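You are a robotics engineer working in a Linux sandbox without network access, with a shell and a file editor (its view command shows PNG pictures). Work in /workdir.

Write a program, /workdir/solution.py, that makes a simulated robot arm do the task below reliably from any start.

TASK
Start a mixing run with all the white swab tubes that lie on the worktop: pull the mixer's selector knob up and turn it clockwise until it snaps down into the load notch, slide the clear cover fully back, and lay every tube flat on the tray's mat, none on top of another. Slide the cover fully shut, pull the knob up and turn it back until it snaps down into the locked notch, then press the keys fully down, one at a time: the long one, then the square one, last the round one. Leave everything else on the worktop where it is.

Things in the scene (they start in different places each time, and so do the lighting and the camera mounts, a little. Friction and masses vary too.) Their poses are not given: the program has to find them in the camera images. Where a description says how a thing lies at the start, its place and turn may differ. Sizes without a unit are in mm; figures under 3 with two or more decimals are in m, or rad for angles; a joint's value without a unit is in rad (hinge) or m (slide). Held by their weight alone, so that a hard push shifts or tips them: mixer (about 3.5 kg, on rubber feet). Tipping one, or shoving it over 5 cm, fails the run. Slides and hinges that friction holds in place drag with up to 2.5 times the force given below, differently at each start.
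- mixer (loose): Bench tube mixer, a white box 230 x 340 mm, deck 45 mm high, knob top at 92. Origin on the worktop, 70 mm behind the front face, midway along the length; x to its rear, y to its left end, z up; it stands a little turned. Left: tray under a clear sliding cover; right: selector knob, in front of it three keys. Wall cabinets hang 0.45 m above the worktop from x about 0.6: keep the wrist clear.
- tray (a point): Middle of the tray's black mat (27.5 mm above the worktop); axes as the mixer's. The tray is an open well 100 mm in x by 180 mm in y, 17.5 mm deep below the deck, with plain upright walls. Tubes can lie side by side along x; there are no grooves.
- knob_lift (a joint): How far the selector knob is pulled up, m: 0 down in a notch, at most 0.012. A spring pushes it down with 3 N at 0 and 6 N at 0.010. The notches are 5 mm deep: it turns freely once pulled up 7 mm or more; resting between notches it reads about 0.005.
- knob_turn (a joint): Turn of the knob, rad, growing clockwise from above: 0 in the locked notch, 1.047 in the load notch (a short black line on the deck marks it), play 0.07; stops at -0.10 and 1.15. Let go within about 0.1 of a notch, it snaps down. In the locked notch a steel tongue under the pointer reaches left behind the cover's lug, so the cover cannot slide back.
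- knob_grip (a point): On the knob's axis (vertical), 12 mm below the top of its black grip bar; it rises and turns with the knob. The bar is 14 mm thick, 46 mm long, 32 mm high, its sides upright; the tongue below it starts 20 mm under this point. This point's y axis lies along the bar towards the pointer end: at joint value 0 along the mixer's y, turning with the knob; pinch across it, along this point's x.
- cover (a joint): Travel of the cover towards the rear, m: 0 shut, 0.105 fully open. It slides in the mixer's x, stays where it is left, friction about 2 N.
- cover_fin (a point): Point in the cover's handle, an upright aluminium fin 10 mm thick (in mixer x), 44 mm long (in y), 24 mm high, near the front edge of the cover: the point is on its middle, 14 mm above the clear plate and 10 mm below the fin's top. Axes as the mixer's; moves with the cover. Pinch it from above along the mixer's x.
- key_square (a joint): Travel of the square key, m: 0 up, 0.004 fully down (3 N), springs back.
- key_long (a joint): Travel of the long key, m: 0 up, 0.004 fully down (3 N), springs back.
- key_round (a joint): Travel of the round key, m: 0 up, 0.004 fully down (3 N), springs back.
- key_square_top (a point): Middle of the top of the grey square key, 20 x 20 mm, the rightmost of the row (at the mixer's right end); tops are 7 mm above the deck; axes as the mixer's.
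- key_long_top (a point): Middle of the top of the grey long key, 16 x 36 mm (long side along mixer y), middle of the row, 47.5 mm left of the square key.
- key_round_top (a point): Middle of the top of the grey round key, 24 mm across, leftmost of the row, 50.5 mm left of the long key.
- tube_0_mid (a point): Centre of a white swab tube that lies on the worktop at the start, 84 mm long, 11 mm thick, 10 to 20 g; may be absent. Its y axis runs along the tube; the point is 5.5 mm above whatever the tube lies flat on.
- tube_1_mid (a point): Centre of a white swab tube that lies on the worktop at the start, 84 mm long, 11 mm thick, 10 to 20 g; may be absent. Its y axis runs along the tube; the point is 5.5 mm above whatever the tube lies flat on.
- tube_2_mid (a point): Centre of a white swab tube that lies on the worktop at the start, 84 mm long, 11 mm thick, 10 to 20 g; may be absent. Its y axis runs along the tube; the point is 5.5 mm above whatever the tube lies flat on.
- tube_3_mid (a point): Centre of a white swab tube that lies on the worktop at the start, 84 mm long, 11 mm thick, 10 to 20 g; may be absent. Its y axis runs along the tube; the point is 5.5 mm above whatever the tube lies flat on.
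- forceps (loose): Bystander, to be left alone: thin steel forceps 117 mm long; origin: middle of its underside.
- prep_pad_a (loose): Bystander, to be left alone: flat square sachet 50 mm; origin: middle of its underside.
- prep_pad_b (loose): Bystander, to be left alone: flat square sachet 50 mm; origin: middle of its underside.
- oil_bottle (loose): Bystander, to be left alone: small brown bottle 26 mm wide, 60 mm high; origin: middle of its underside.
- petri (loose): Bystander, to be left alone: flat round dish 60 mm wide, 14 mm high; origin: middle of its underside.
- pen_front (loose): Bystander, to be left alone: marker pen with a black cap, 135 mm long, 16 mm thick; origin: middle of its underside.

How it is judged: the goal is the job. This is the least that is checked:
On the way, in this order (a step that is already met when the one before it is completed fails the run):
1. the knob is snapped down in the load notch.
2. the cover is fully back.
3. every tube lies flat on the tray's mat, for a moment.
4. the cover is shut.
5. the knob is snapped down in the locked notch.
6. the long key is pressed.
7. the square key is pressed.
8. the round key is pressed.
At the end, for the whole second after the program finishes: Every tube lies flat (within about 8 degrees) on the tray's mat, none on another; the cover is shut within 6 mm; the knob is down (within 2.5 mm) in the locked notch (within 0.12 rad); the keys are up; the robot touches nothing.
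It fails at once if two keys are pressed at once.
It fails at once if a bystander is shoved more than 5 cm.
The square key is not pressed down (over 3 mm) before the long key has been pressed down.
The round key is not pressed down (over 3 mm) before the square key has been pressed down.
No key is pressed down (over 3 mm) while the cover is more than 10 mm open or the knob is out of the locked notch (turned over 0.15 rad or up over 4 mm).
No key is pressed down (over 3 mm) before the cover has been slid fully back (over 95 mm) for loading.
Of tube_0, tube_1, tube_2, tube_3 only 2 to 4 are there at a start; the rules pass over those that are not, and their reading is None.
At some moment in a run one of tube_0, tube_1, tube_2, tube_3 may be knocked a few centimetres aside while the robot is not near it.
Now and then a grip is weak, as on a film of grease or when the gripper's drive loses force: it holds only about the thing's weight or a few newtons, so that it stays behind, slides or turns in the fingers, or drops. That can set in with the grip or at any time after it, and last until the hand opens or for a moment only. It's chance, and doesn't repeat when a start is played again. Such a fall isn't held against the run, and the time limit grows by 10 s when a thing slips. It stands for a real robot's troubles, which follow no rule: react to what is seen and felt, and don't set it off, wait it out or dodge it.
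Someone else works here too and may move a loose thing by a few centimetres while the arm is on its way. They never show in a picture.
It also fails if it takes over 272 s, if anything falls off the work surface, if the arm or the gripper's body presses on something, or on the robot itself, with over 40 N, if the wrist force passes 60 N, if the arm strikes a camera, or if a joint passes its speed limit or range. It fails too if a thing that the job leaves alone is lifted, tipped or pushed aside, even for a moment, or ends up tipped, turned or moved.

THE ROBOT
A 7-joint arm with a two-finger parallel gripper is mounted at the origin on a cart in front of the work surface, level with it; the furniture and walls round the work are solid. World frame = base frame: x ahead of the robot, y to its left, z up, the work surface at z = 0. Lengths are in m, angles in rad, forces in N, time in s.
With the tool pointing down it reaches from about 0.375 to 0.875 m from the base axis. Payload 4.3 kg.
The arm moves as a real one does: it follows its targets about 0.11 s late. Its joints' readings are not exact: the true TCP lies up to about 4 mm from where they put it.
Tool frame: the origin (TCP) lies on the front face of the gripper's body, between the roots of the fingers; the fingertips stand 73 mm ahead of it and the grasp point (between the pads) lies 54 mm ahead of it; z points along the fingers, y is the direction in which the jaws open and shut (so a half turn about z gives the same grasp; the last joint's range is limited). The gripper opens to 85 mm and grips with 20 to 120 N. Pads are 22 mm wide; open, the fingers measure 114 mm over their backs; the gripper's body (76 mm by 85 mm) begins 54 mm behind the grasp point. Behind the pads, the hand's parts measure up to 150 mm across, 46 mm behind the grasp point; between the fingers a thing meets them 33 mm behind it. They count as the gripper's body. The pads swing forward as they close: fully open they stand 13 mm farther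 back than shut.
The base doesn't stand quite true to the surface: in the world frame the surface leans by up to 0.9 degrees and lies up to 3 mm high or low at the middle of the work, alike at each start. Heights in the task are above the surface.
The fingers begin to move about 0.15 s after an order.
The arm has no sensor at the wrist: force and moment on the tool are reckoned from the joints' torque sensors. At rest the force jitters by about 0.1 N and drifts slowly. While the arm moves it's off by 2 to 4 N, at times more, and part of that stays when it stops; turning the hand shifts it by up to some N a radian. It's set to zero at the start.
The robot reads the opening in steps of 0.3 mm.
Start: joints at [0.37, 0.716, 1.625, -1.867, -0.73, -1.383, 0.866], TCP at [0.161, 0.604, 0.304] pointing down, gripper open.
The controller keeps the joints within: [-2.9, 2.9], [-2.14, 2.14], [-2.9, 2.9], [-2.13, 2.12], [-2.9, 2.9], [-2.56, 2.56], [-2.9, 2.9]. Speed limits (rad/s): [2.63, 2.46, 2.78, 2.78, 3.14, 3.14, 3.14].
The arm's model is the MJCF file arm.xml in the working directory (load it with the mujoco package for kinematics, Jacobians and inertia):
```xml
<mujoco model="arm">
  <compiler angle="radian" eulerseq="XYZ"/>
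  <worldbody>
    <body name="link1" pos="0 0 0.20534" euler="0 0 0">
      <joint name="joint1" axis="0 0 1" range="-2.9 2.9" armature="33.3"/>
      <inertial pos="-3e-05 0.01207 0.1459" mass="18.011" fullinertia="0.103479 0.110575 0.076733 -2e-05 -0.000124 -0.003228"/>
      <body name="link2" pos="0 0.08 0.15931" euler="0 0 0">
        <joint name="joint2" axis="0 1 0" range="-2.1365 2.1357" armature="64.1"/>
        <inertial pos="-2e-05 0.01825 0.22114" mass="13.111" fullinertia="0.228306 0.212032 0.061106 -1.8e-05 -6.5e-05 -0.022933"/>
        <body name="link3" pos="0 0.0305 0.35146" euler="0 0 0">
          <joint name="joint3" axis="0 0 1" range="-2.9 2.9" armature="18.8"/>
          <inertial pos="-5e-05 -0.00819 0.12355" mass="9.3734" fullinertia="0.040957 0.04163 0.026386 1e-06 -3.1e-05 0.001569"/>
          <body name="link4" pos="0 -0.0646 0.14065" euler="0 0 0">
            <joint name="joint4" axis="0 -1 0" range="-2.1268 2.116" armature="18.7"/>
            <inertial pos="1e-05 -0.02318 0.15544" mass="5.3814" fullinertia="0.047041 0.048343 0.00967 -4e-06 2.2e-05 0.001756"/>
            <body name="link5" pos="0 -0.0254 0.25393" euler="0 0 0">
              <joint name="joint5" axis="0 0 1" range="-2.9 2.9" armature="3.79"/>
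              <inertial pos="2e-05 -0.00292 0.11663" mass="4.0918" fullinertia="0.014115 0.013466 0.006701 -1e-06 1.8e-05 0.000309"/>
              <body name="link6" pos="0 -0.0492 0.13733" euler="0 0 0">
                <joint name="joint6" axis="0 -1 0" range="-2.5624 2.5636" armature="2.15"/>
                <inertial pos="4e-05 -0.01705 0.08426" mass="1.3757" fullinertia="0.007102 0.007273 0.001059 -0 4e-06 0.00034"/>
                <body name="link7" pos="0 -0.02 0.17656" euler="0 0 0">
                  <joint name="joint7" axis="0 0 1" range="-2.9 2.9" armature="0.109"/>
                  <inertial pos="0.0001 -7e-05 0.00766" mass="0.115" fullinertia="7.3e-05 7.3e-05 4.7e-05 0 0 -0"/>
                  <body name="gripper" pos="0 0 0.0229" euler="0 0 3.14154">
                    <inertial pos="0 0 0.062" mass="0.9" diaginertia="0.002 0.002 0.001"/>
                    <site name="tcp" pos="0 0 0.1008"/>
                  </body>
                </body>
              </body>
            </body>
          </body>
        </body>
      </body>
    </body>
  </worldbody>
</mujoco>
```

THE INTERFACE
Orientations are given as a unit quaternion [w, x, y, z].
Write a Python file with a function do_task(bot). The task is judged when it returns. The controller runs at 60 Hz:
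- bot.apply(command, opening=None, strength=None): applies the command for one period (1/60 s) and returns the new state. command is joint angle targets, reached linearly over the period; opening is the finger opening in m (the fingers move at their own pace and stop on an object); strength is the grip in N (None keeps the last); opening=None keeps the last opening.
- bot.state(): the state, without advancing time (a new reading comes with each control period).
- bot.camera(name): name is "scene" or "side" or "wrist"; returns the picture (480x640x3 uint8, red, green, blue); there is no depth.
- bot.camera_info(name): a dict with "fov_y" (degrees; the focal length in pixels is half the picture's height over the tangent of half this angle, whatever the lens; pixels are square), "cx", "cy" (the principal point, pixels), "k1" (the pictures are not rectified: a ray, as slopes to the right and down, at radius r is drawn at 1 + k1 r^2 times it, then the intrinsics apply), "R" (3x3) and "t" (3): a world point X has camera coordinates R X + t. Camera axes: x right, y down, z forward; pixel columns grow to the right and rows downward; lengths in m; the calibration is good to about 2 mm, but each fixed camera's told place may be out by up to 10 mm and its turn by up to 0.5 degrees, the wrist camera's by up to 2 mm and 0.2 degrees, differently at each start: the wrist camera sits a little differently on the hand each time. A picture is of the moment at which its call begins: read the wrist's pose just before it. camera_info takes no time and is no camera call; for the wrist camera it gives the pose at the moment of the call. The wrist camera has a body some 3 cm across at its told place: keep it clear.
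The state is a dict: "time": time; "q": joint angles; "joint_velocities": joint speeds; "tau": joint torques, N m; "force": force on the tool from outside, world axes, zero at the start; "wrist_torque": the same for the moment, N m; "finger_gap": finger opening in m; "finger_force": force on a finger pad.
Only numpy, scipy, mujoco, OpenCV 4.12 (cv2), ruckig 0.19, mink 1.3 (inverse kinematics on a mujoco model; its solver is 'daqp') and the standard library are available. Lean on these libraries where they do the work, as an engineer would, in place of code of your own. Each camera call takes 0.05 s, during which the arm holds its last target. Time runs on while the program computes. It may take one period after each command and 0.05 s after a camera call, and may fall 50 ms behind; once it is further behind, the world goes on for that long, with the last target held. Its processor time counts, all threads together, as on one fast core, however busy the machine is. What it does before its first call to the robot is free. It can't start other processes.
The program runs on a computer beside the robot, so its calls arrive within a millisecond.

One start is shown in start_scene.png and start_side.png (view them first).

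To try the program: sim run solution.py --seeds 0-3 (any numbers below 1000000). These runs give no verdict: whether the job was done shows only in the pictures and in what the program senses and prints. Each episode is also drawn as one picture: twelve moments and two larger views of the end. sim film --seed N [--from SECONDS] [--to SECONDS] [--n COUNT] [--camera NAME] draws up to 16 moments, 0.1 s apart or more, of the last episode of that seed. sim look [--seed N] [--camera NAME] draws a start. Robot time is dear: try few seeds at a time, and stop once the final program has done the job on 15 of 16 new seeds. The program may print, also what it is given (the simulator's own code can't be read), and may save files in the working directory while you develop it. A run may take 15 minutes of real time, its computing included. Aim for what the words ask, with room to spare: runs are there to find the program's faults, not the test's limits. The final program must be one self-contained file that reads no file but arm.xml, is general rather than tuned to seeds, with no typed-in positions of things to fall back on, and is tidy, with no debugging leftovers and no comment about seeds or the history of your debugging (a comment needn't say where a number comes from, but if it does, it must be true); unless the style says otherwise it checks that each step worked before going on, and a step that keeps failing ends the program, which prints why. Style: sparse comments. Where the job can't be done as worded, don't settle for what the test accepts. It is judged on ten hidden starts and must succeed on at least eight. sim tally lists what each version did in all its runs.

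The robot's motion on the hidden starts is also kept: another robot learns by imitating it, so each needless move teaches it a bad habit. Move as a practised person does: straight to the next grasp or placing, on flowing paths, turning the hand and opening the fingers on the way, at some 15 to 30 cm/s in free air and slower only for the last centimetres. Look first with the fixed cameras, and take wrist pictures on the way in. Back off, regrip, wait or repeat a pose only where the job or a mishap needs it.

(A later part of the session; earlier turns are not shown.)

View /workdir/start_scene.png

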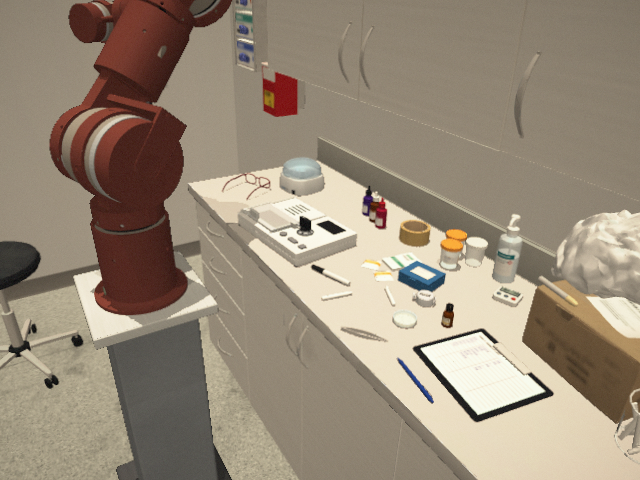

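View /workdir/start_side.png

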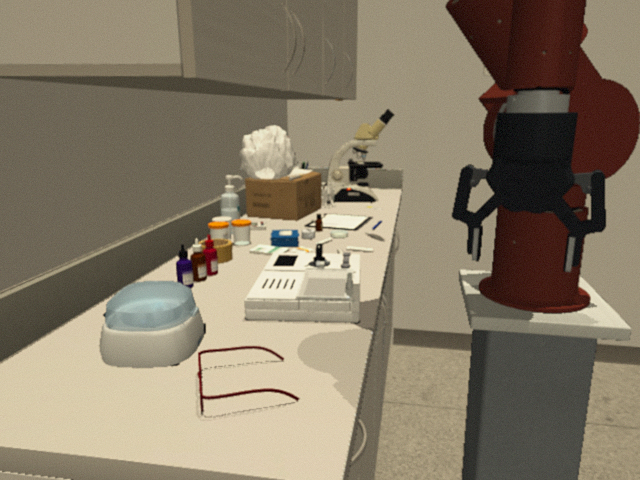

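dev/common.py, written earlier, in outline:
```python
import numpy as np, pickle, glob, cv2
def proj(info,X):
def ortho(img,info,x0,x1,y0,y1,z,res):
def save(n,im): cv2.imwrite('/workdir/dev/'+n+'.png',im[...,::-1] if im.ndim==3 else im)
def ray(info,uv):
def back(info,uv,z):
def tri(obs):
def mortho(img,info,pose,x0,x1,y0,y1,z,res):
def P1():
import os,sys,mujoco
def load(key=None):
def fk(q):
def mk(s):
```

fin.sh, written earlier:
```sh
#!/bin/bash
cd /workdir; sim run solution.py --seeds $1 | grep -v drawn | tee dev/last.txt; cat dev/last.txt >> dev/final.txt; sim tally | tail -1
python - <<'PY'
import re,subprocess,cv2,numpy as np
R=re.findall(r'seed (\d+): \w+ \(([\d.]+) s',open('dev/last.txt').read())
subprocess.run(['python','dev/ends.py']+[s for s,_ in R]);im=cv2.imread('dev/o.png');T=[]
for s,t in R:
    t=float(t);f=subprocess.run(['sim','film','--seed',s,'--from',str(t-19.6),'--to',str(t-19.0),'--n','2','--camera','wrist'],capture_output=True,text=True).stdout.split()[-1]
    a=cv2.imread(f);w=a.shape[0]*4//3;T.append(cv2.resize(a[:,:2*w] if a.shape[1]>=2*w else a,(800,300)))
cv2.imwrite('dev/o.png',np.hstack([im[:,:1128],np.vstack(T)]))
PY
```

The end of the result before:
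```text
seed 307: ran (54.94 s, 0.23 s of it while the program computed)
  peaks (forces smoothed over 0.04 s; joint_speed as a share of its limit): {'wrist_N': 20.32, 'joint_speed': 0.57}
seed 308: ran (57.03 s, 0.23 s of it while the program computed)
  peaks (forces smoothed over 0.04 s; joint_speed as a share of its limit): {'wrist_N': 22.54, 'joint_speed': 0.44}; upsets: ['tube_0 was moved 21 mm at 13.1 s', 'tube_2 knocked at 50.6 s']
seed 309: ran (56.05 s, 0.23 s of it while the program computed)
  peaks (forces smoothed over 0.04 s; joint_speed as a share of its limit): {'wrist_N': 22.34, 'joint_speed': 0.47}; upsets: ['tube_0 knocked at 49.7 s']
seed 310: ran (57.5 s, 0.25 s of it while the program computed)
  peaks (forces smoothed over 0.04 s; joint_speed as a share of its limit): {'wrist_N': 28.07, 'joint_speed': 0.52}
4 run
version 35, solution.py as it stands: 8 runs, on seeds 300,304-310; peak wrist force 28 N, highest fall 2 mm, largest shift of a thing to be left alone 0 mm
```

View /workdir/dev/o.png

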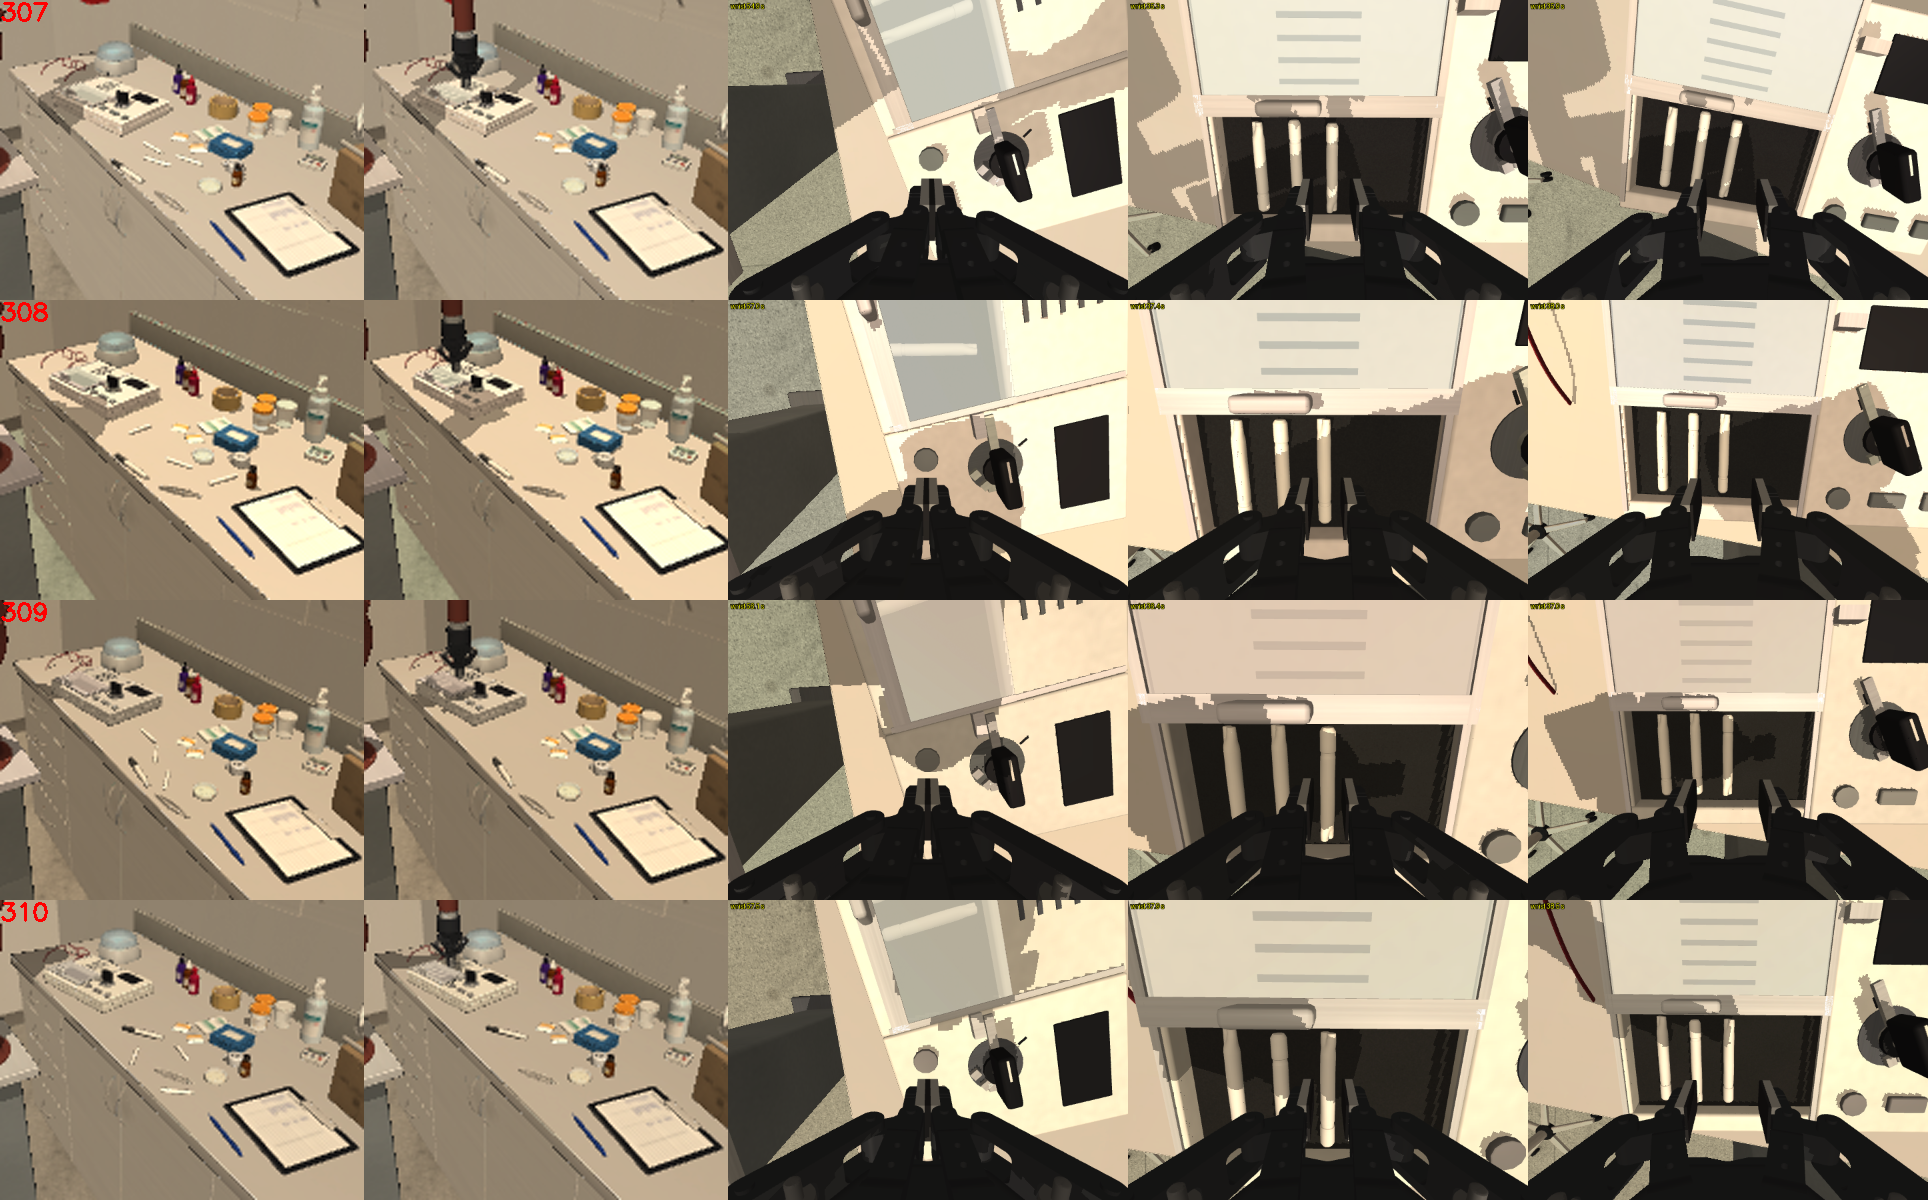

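```bash
cd /workdir && dev/fin.sh 311-315; cd dev; python - <<'EOF'
from common import *
import glob
for f in sorted(glob.glob('logs/4*.pkl')):
  key=f[5:-4];L,S=load(key);r=[]
  for i in range(1,len(L)-30):
    if 'press/push' in L[i-1][3] and 'press/push' not in L[i][3]:
        F=[l[2]['force'][2] for l in L[i-5:i+25]];F0=np.median([l[2]['force'][2] for l in L[i+35:i+45]]) if i+45<len(L) else 0
        z=min(fk(l[2]['q'])[0][2] for l in L[i:i+25])-[x for x in S if x['s']['time']<L[i][2]['time']][-1]['mixer'][0][2]
        r.append('%.0fN %.1f'%(max(F)-F0,1e3*(z-.058)))
  if r:print(key,*r,sep=' | ')
EOF
```

View /workdir/dev/o.png

```text
seed 311: ran (54.75 s, 0.25 s of it while the program computed)
  peaks (forces smoothed over 0.04 s; joint_speed as a share of its limit): {'wrist_N': 28.97, 'joint_speed': 0.47}; upsets: ['tube_1 knocked at 41.5 s']
seed 312: ran (54.96 s, 0.23 s of it while the program computed)
  peaks (forces smoothed over 0.04 s; joint_speed as a share of its limit): {'wrist_N': 21.85, 'joint_speed': 0.67}; upsets: ['tube_0 was moved 31 mm at 13.8 s', 'tube_0 knocked at 20.0 s']
seed 313: ran (55.88 s, 0.2 s of it while the program computed)
  peaks (forces smoothed over 0.04 s; joint_speed as a share of its limit): {'wrist_N': 21.76, 'joint_speed': 0.5}; upsets: ['tube_0 was moved 16 mm at 12.6 s', 'tube_3 knocked at 51.1 s']
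seed 314: ran (46.87 s, 0.2 s of it while the program computed)
  peaks (forces smoothed over 0.04 s; joint_speed as a share of its limit): {'wrist_N': 19.56, 'joint_speed': 0.58}; upsets: ['mixer was moved 18 mm at 2.3 s', 'tube_3 knocked at 37.2 s']
seed 315: ran (56.46 s, 0.24 s of it while the program computed)
  peaks (forces smoothed over 0.04 s; joint_speed as a share of its limit): {'wrist_N': 21.74, 'joint_speed': 0.51}
5 run
version 35, solution.py as it stands: 13 runs, on seeds 300,304-315; peak wrist force 29 N, highest fall 2 mm, largest shift of a thing to be left alone 3 mm
4687590 | 20N -0.9 | 22N -1.0 | 23N -0.9
4702155 | 18N -0.7 | 23N -0.7
4749319 | 18N -1.6 | 23N -1.0 | 18N -1.8
4757494 | 21N -1.4 | 22N -1.1 | 24N -1.3
4760730 | 19N -1.0 | 21N -1.0 | 22N -1.0
4775157 | 21N -1.1 | 18N -0.4 | 23N -0.8
4804404 | 15N -1.1 | 18N -1.6 | 17N -1.8
4805386 | 20N -1.3 | 22N -0.7 | 26N -1.1
4819787 | 17N -1.1 | 22N -1.1 | 25N -1.3
4844018 | 15N -1.1 | 22N -1.5 | 26N -1.6
4866846 | 16N -1.0 | 21N -1.4 | 26N -1.4
4871453 | 16N -1.2 | 20N -1.3 | 25N -1.4
4898421 | 16N -1.2 | 19N -1.2 | 24N -0.9
```

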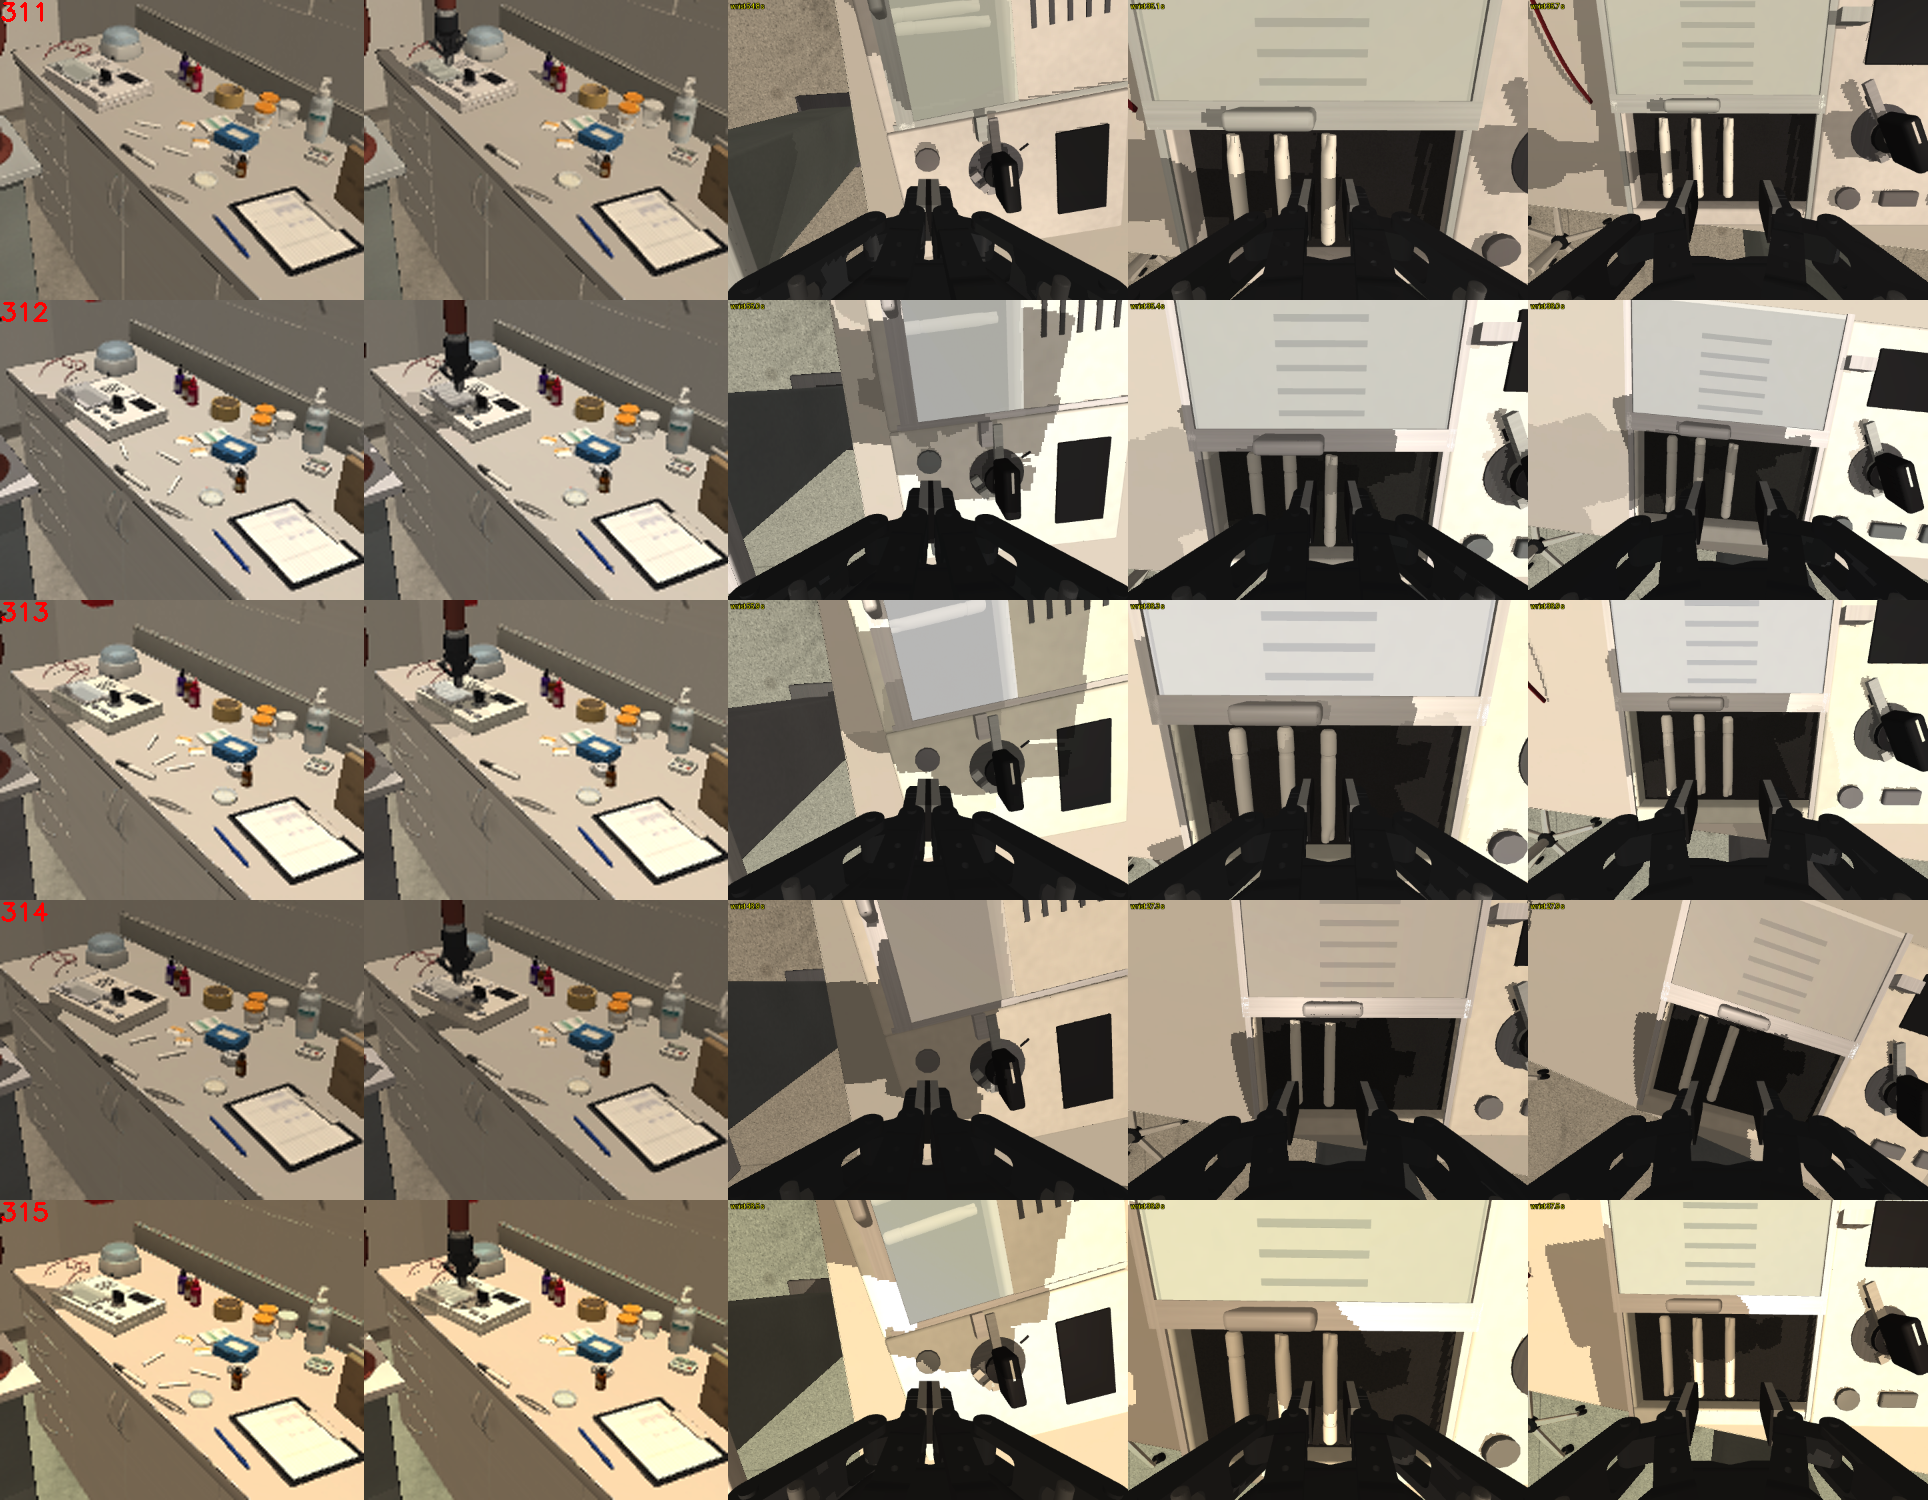

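```bash
cd /workdir && python - <<'EOF'
import subprocess,cv2,numpy as np
def fr(s,a,b):
    f=subprocess.run(['sim','film','--seed',str(s),'--from',str(a),'--to',str(b),'--n','2','--camera','scene'],capture_output=True,text=True).stdout.split()[-1]
    im=cv2.imread(f);print(im.shape);w=im.shape[0]*4//3;return im[:,:w],im[:,w:2*w]
T=[]
for s,t in((311,54),(312,54),(313,55),(314,46),(315,56)):
    a,b=fr(s,0,t);h=a.shape[0];c=lambda x:cv2.resize(x[int(.42*h):int(.78*h),int(.55*h):int(1.0*h)],(380,304),interpolation=cv2.INTER_CUBIC)
    T.append(np.vstack([c(a),c(np.clip(128+3*(b.astype(int)-a),0,255).astype(np.uint8))]))
cv2.imwrite('dev/o.png',np.hstack(T))
EOF
cd dev; python - <<'EOF'
from common import *
import glob
r=[]
for f in sorted(glob.glob('logs/4*.pkl')):
  L,S=load(f[5:-4])
  for i in range(1,len(L)-3):
    if 'press/push' in L[i-1][3] and 'press/push' not in L[i][3]:
        n=[x for x in S if x['s']['time']>L[i][2]['time']];m=(n[0] if n else S[-1])['mixer'][0][2]
        r.append(1e3*(fk(L[i-1][2]['q'])[0][2]-m-.058))
print(np.mean(r),np.std(r),min(r),max(r))
EOF
```

View /workdir/dev/o.png

```text
(450, 1200, 3)
(450, 1200, 3)
(450, 1200, 3)
(450, 1200, 3)
(450, 1200, 3)
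-0.7720473697472103 0.3290236362987246 -1.5280551602146961 -0.05312673039169907
```

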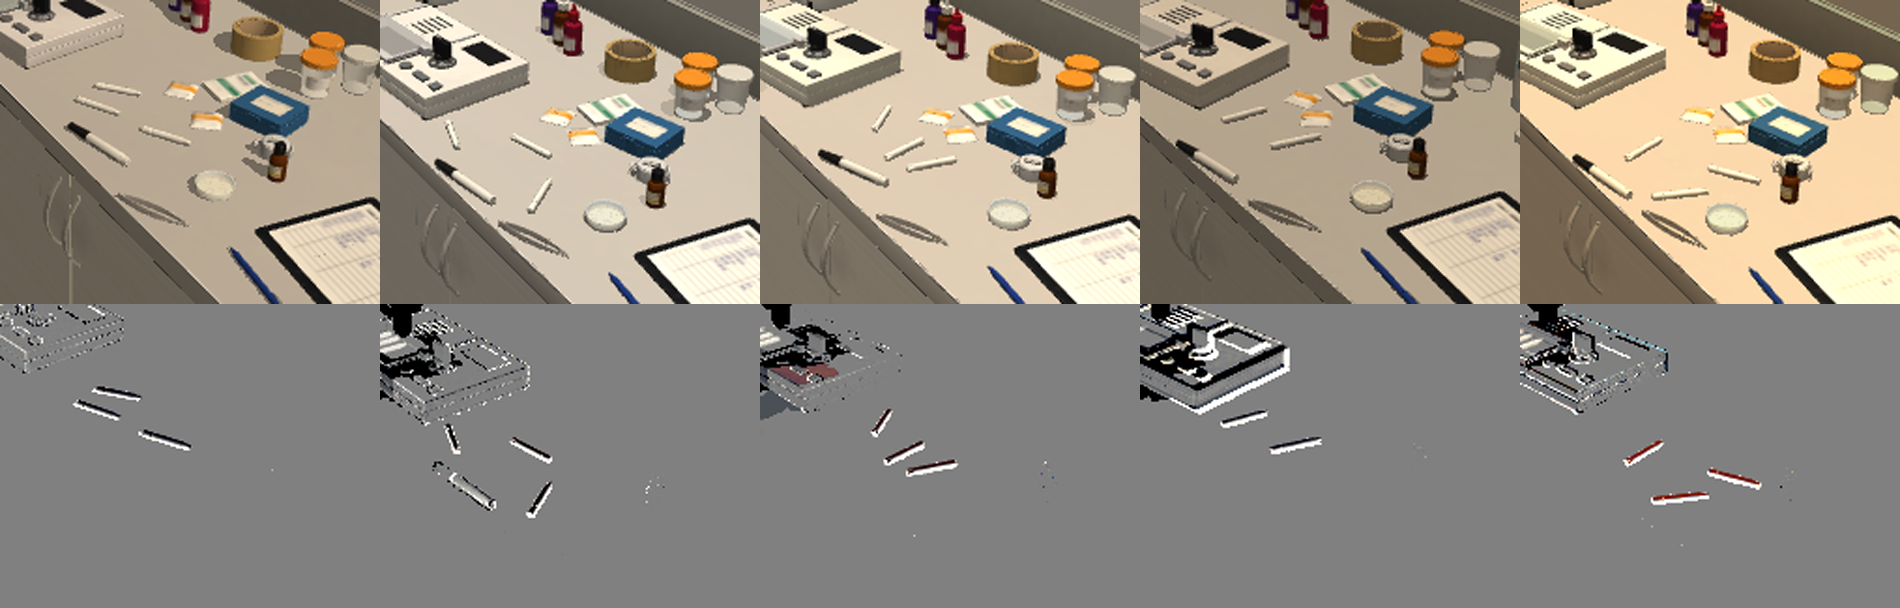

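```bash
cd /workdir && python - <<'EOF'
import subprocess,cv2,numpy as np
def fr(s,a,b):
    f=subprocess.run(['sim','film','--seed',str(s),'--from',str(a),'--to',str(b),'--n','2','--camera','scene'],capture_output=True,text=True).stdout.split()[-1]
    im=cv2.imread(f);w=im.shape[0]*4//3;return im[:,:w],im[:,w:2*w]
T=[]
for t0,t1 in((0,19.7),(19.7,20.8),(20.8,27),(27,54)):
    a,b=fr(312,t0,t1);h=a.shape[0];c=lambda x:cv2.resize(x[int(.42*h):int(.78*h),int(.55*h):int(1.0*h)],(450,360),interpolation=cv2.INTER_CUBIC)
    im=np.vstack([c(b),c(np.clip(128+3*(b.astype(int)-a),0,255).astype(np.uint8))]);cv2.putText(im,'%s-%s'%(t0,t1),(0,380),0,.7,(0,0,255),2);T.append(im)
cv2.imwrite('dev/o.png',np.hstack(T))
EOF
```

View /workdir/dev/o.png

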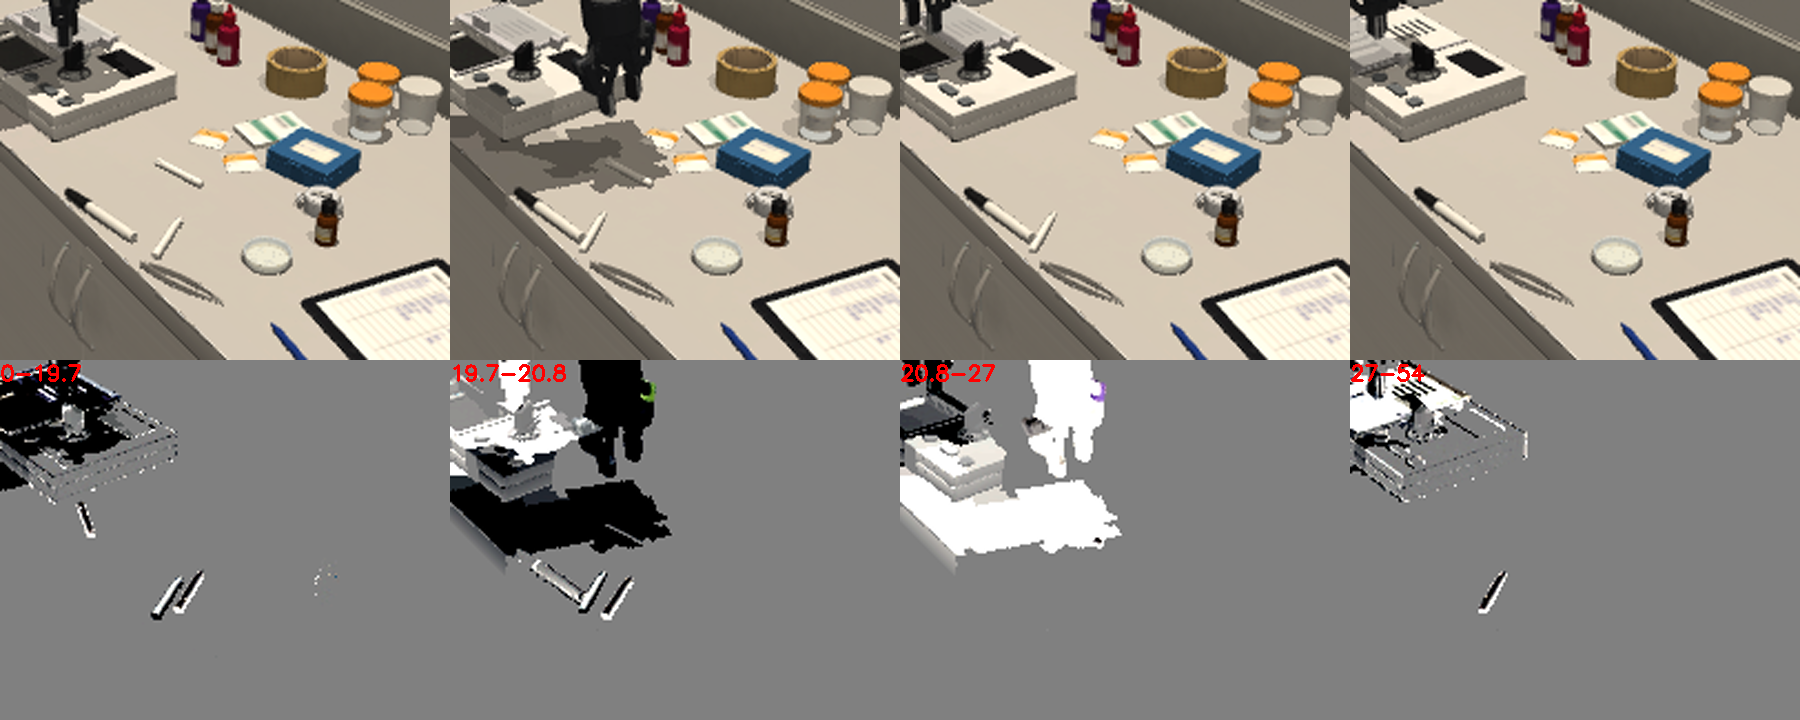

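```bash
cd /workdir && dev/fin.sh 316-319
```

View /workdir/dev/o.png

```text
seed 316: ran (47.99 s, 0.24 s of it while the program computed)
  peaks (forces smoothed over 0.04 s; joint_speed as a share of its limit): {'wrist_N': 20.52, 'joint_speed': 0.54}; upsets: ['tube_0 was moved 19 mm at 13.5 s', 'tube_0 knocked at 17.0 s']
seed 317: ran (49.9 s, 0.22 s of it while the program computed)
  peaks (forces smoothed over 0.04 s; joint_speed as a share of its limit): {'wrist_N': 23.36, 'joint_speed': 0.57}; upsets: ['mixer was moved 32 mm at 2.1 s']
seed 318: ran (63.05 s, 0.22 s of it while the program computed)
  peaks (forces smoothed over 0.04 s; joint_speed as a share of its limit): {'wrist_N': 21.72, 'joint_speed': 0.74}; upsets: ['tube_2 knocked at 56.5 s']
  printed:
    no tube here after all
seed 319: ran (56.78 s, 0.22 s of it while the program computed)
  peaks (forces smoothed over 0.04 s; joint_speed as a share of its limit): {'wrist_N': 23.16, 'joint_speed': 0.59}; upsets: ['tube_0 was moved 15 mm at 13.7 s', 'tube_0 knocked at 28.3 s']
  printed:
    no tube here after all
4 run
version 35, solution.py as it stands: 17 runs, on seeds 300,304-319; peak wrist force 29 N, highest fall 2 mm, largest shift of a thing to be left alone 3 mm
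```

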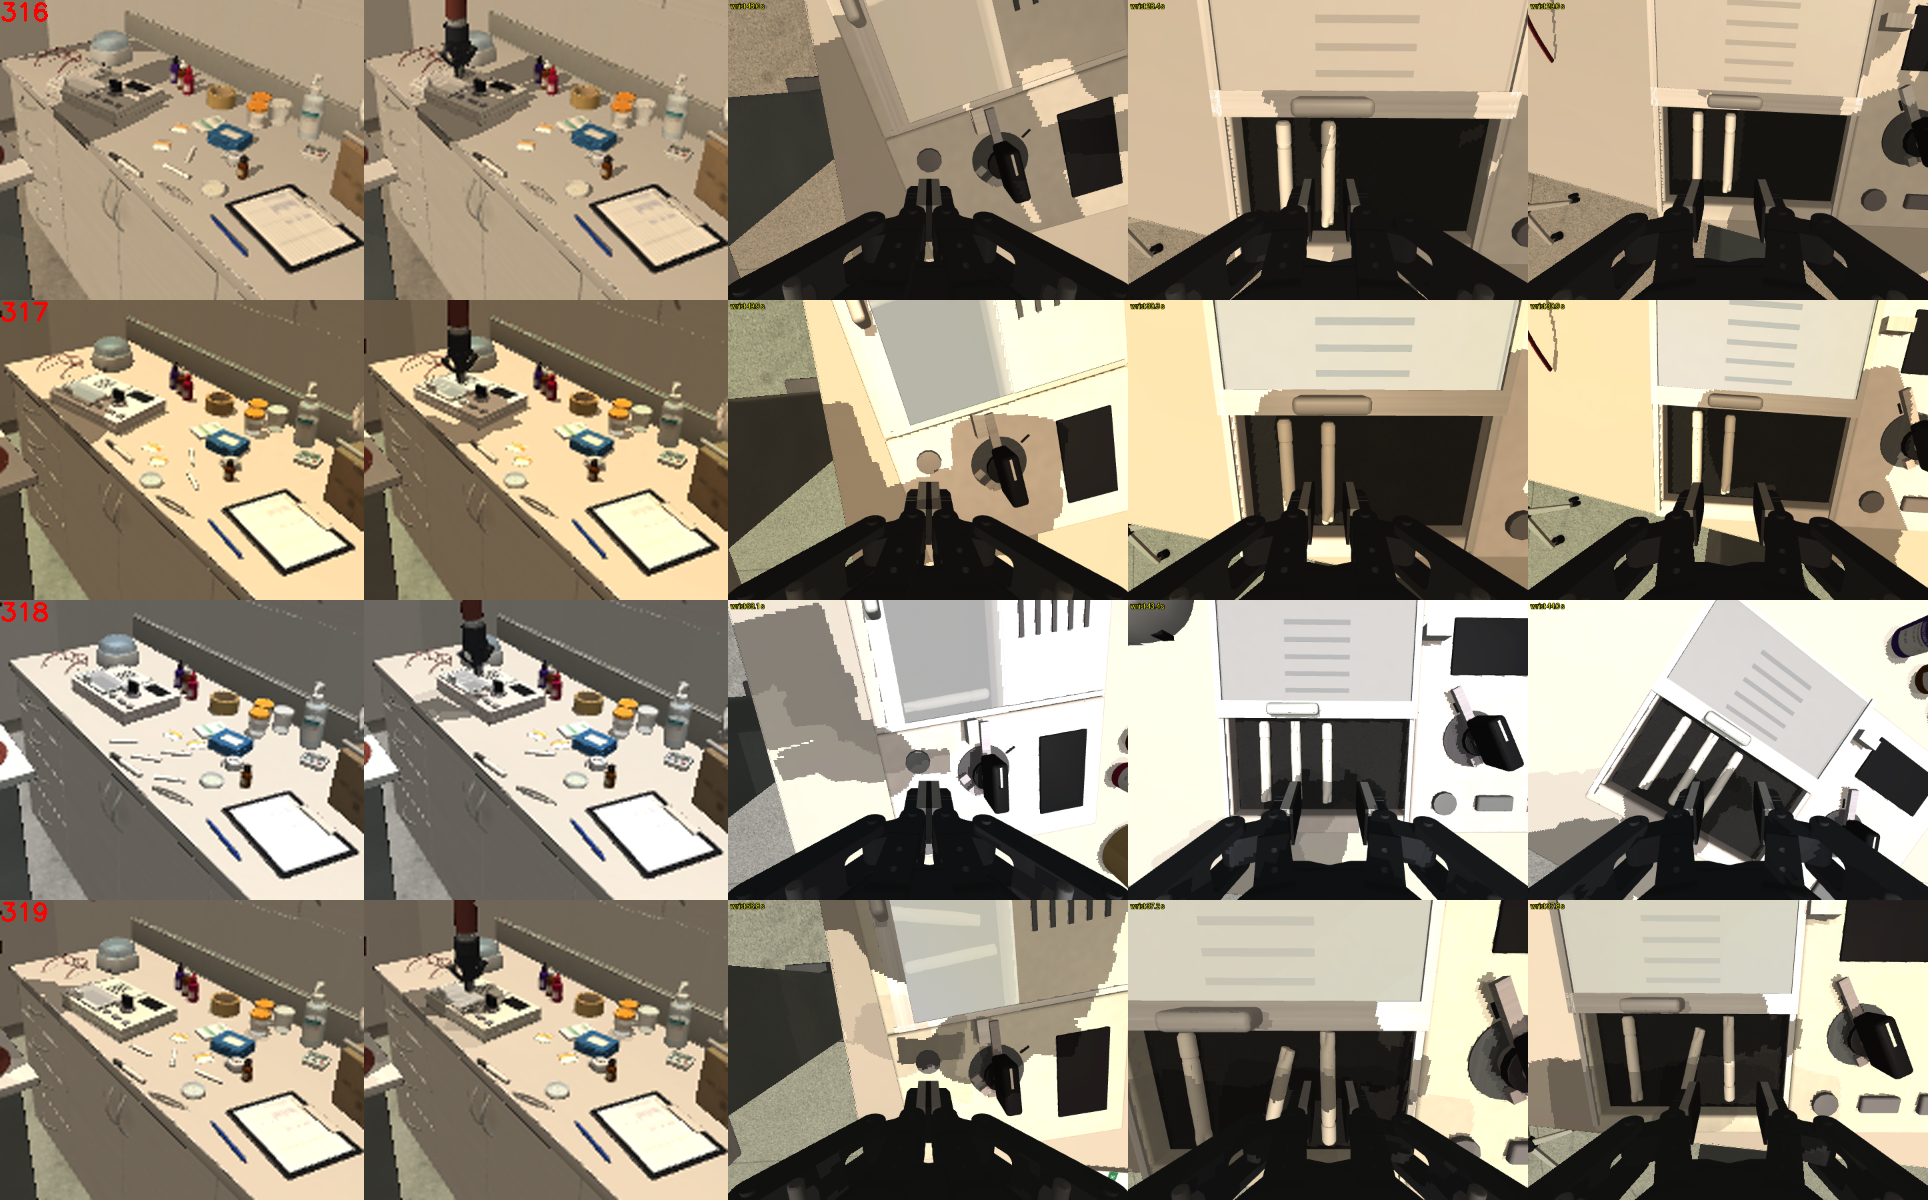

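```bash
cd /workdir && python - <<'EOF'
import subprocess,cv2,numpy as np
def fr(s,a,b):
    f=subprocess.run(['sim','film','--seed',str(s),'--from',str(a),'--to',str(b),'--n','2','--camera','scene'],capture_output=True,text=True).stdout.split()[-1]
    im=cv2.imread(f);w=im.shape[0]*4//3;return im[:,:w],im[:,w:2*w]
T=[]
for s,t in((316,47),(317,49),(318,62),(319,56)):
    a,b=fr(s,0,t);h=a.shape[0];c=lambda x:cv2.resize(x[int(.42*h):int(.78*h),int(.55*h):int(1.0*h)],(470,376),interpolation=cv2.INTER_CUBIC)
    T.append(np.vstack([c(a),c(b)]))
cv2.imwrite('dev/o.png',np.hstack(T))
EOF
sim film --seed 318 --from 12 --to 42 --n 16 --camera wrist
```

View /workdir/dev/o.png

```text
picture: /workdir/pics/part_38_318.png
```

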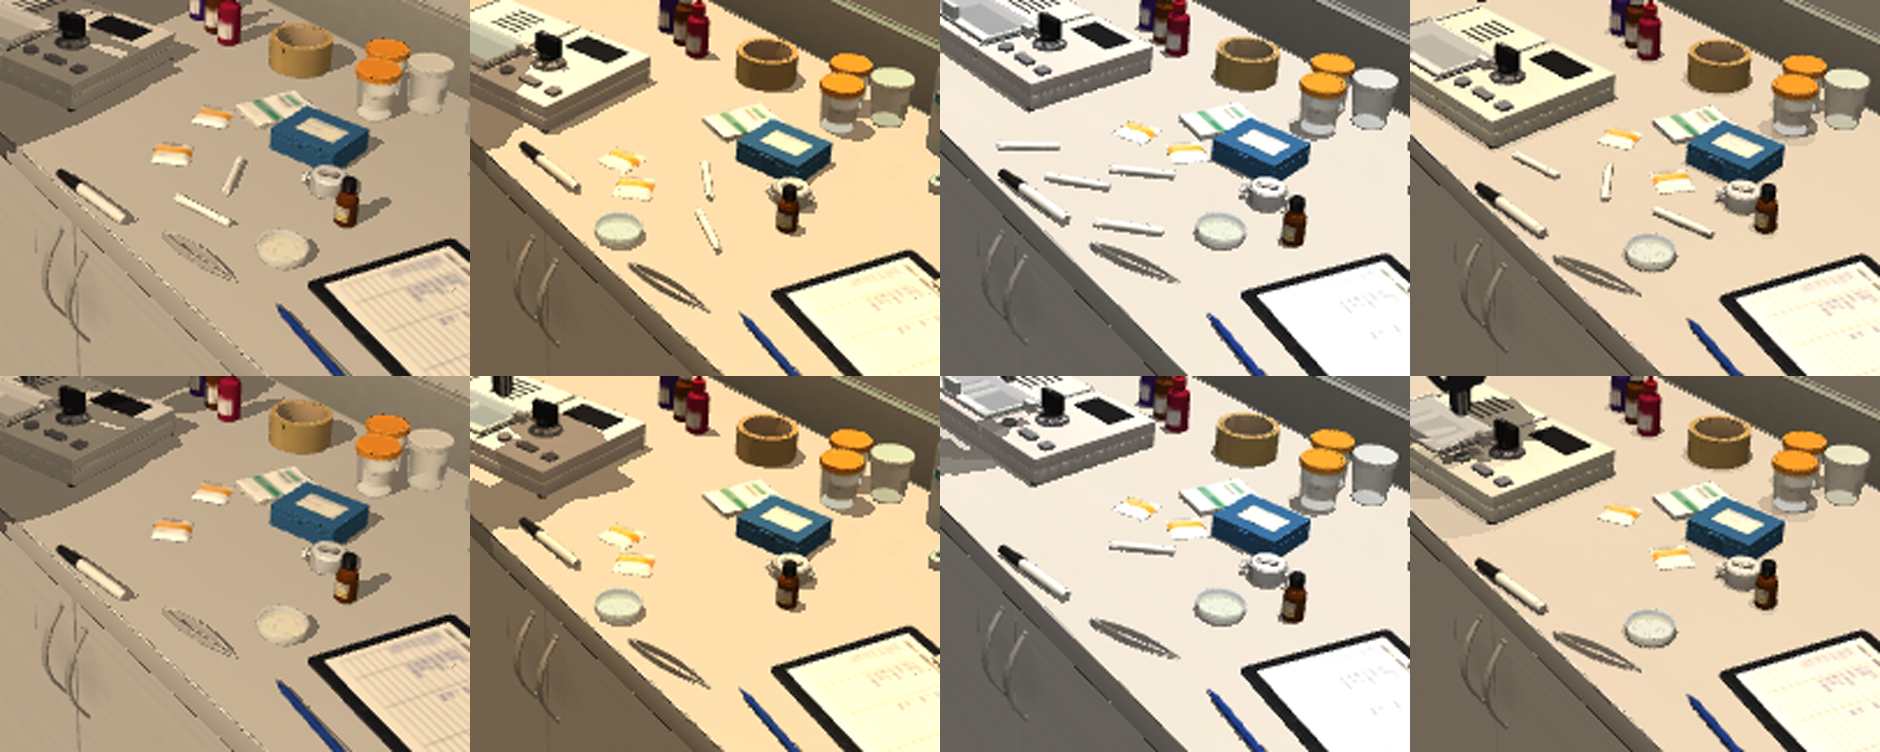

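View /workdir/pics/part_38_318.png

```bash
cd /workdir && sim tally | tail -16; sed -n '/--- new version/,$p' dev/final.txt | grep -A1 -E '^seed 3(0[4-9]|1)' | grep -c knocked; sed -n '/--- new version/,$p' dev/final.txt | grep -A1 -E '^seed 3(0[4-9]|1)' | grep -c 'was moved'; wc -l solution.py
```

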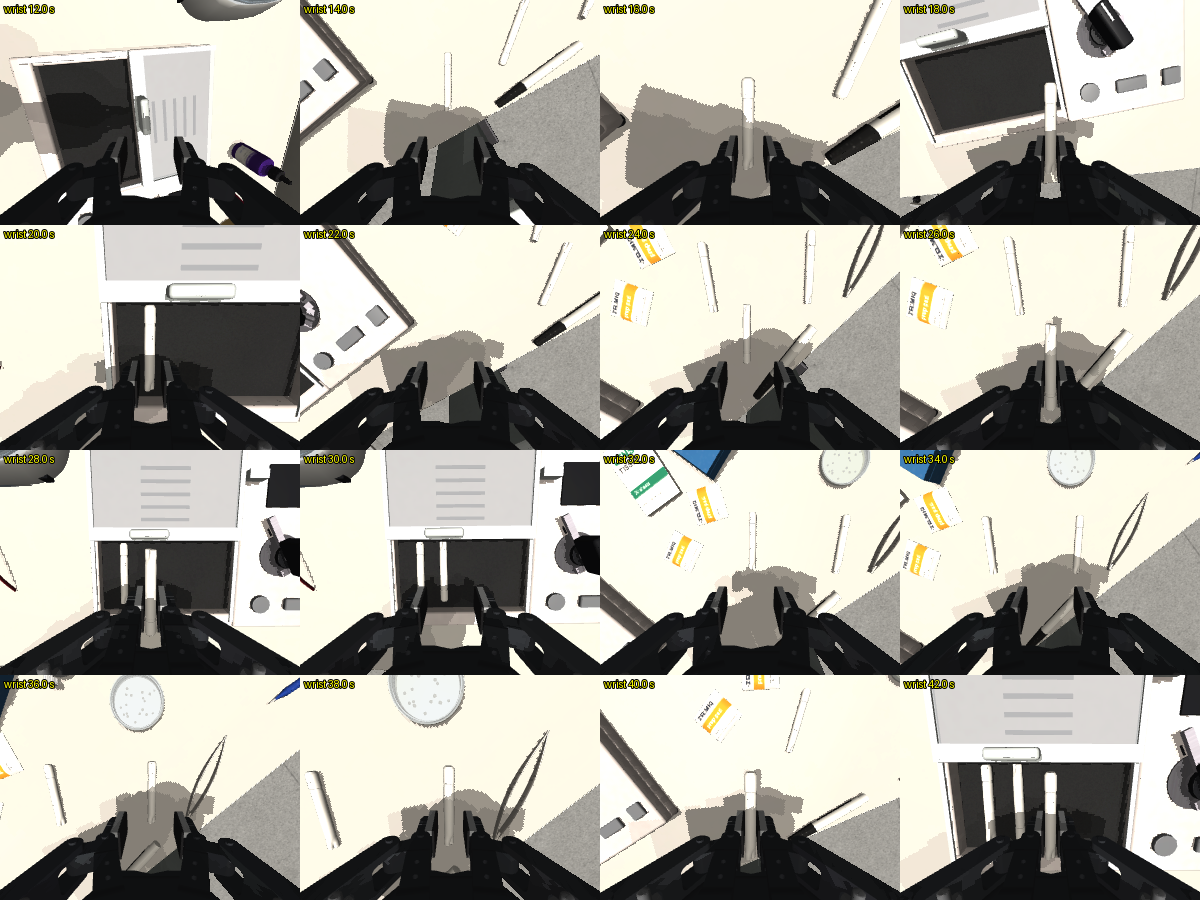

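```text
versions 1-23: 47 runs
version 24, dev/run.py: 1 runs, on seeds 202; peak wrist force 22 N, highest fall 0 mm, largest shift of a thing to be left alone 0 mm
version 25, solution.py: 5 runs, on seeds 204-208; peak wrist force 23 N, highest fall 1 mm, largest shift of a thing to be left alone 0 mm
version 26, dev/run.py: 1 runs, on seeds 207; peak wrist force 17 N, highest fall 0 mm, largest shift of a thing to be left alone 0 mm
version 27, dev/run.py: 1 runs, on seeds 205; peak wrist force 22 N, highest fall 0 mm, largest shift of a thing to be left alone 0 mm
version 28, solution.py: 4 runs, on seeds 210-213; peak wrist force 25 N, highest fall 1 mm, largest shift of a thing to be left alone 0 mm
version 29, dev/run.py: 1 runs, on seeds 210; peak wrist force 21 N, highest fall 45 mm, largest shift of a thing to be left alone 0 mm
version 30, dev/run.py: 1 runs, on seeds 212; peak wrist force 15 N, highest fall 0 mm, largest shift of a thing to be left alone 0 mm
version 31, solution.py: 4 runs, on seeds 210,212,214-215; peak wrist force 24 N, highest fall 2 mm, largest shift of a thing to be left alone 0 mm
version 32, solution.py: 4 runs, on seeds 300-303; peak wrist force 29 N, highest fall 3 mm, largest shift of a thing to be left alone 0 mm
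version 33, dev/run.py: 1 runs, on seeds 300; peak wrist force 20 N, highest fall 0 mm, largest shift of a thing to be left alone 0 mm
version 34, dev/run.py: 2 runs, on seeds 301,303; peak wrist force 27 N, highest fall 0 mm, largest shift of a thing to be left alone 0 mm
version 35, solution.py as it stands: 17 runs, on seeds 300,304-319; peak wrist force 29 N, highest fall 2 mm, largest shift of a thing to be left alone 3 mm
10
9
1250 solution.py
```

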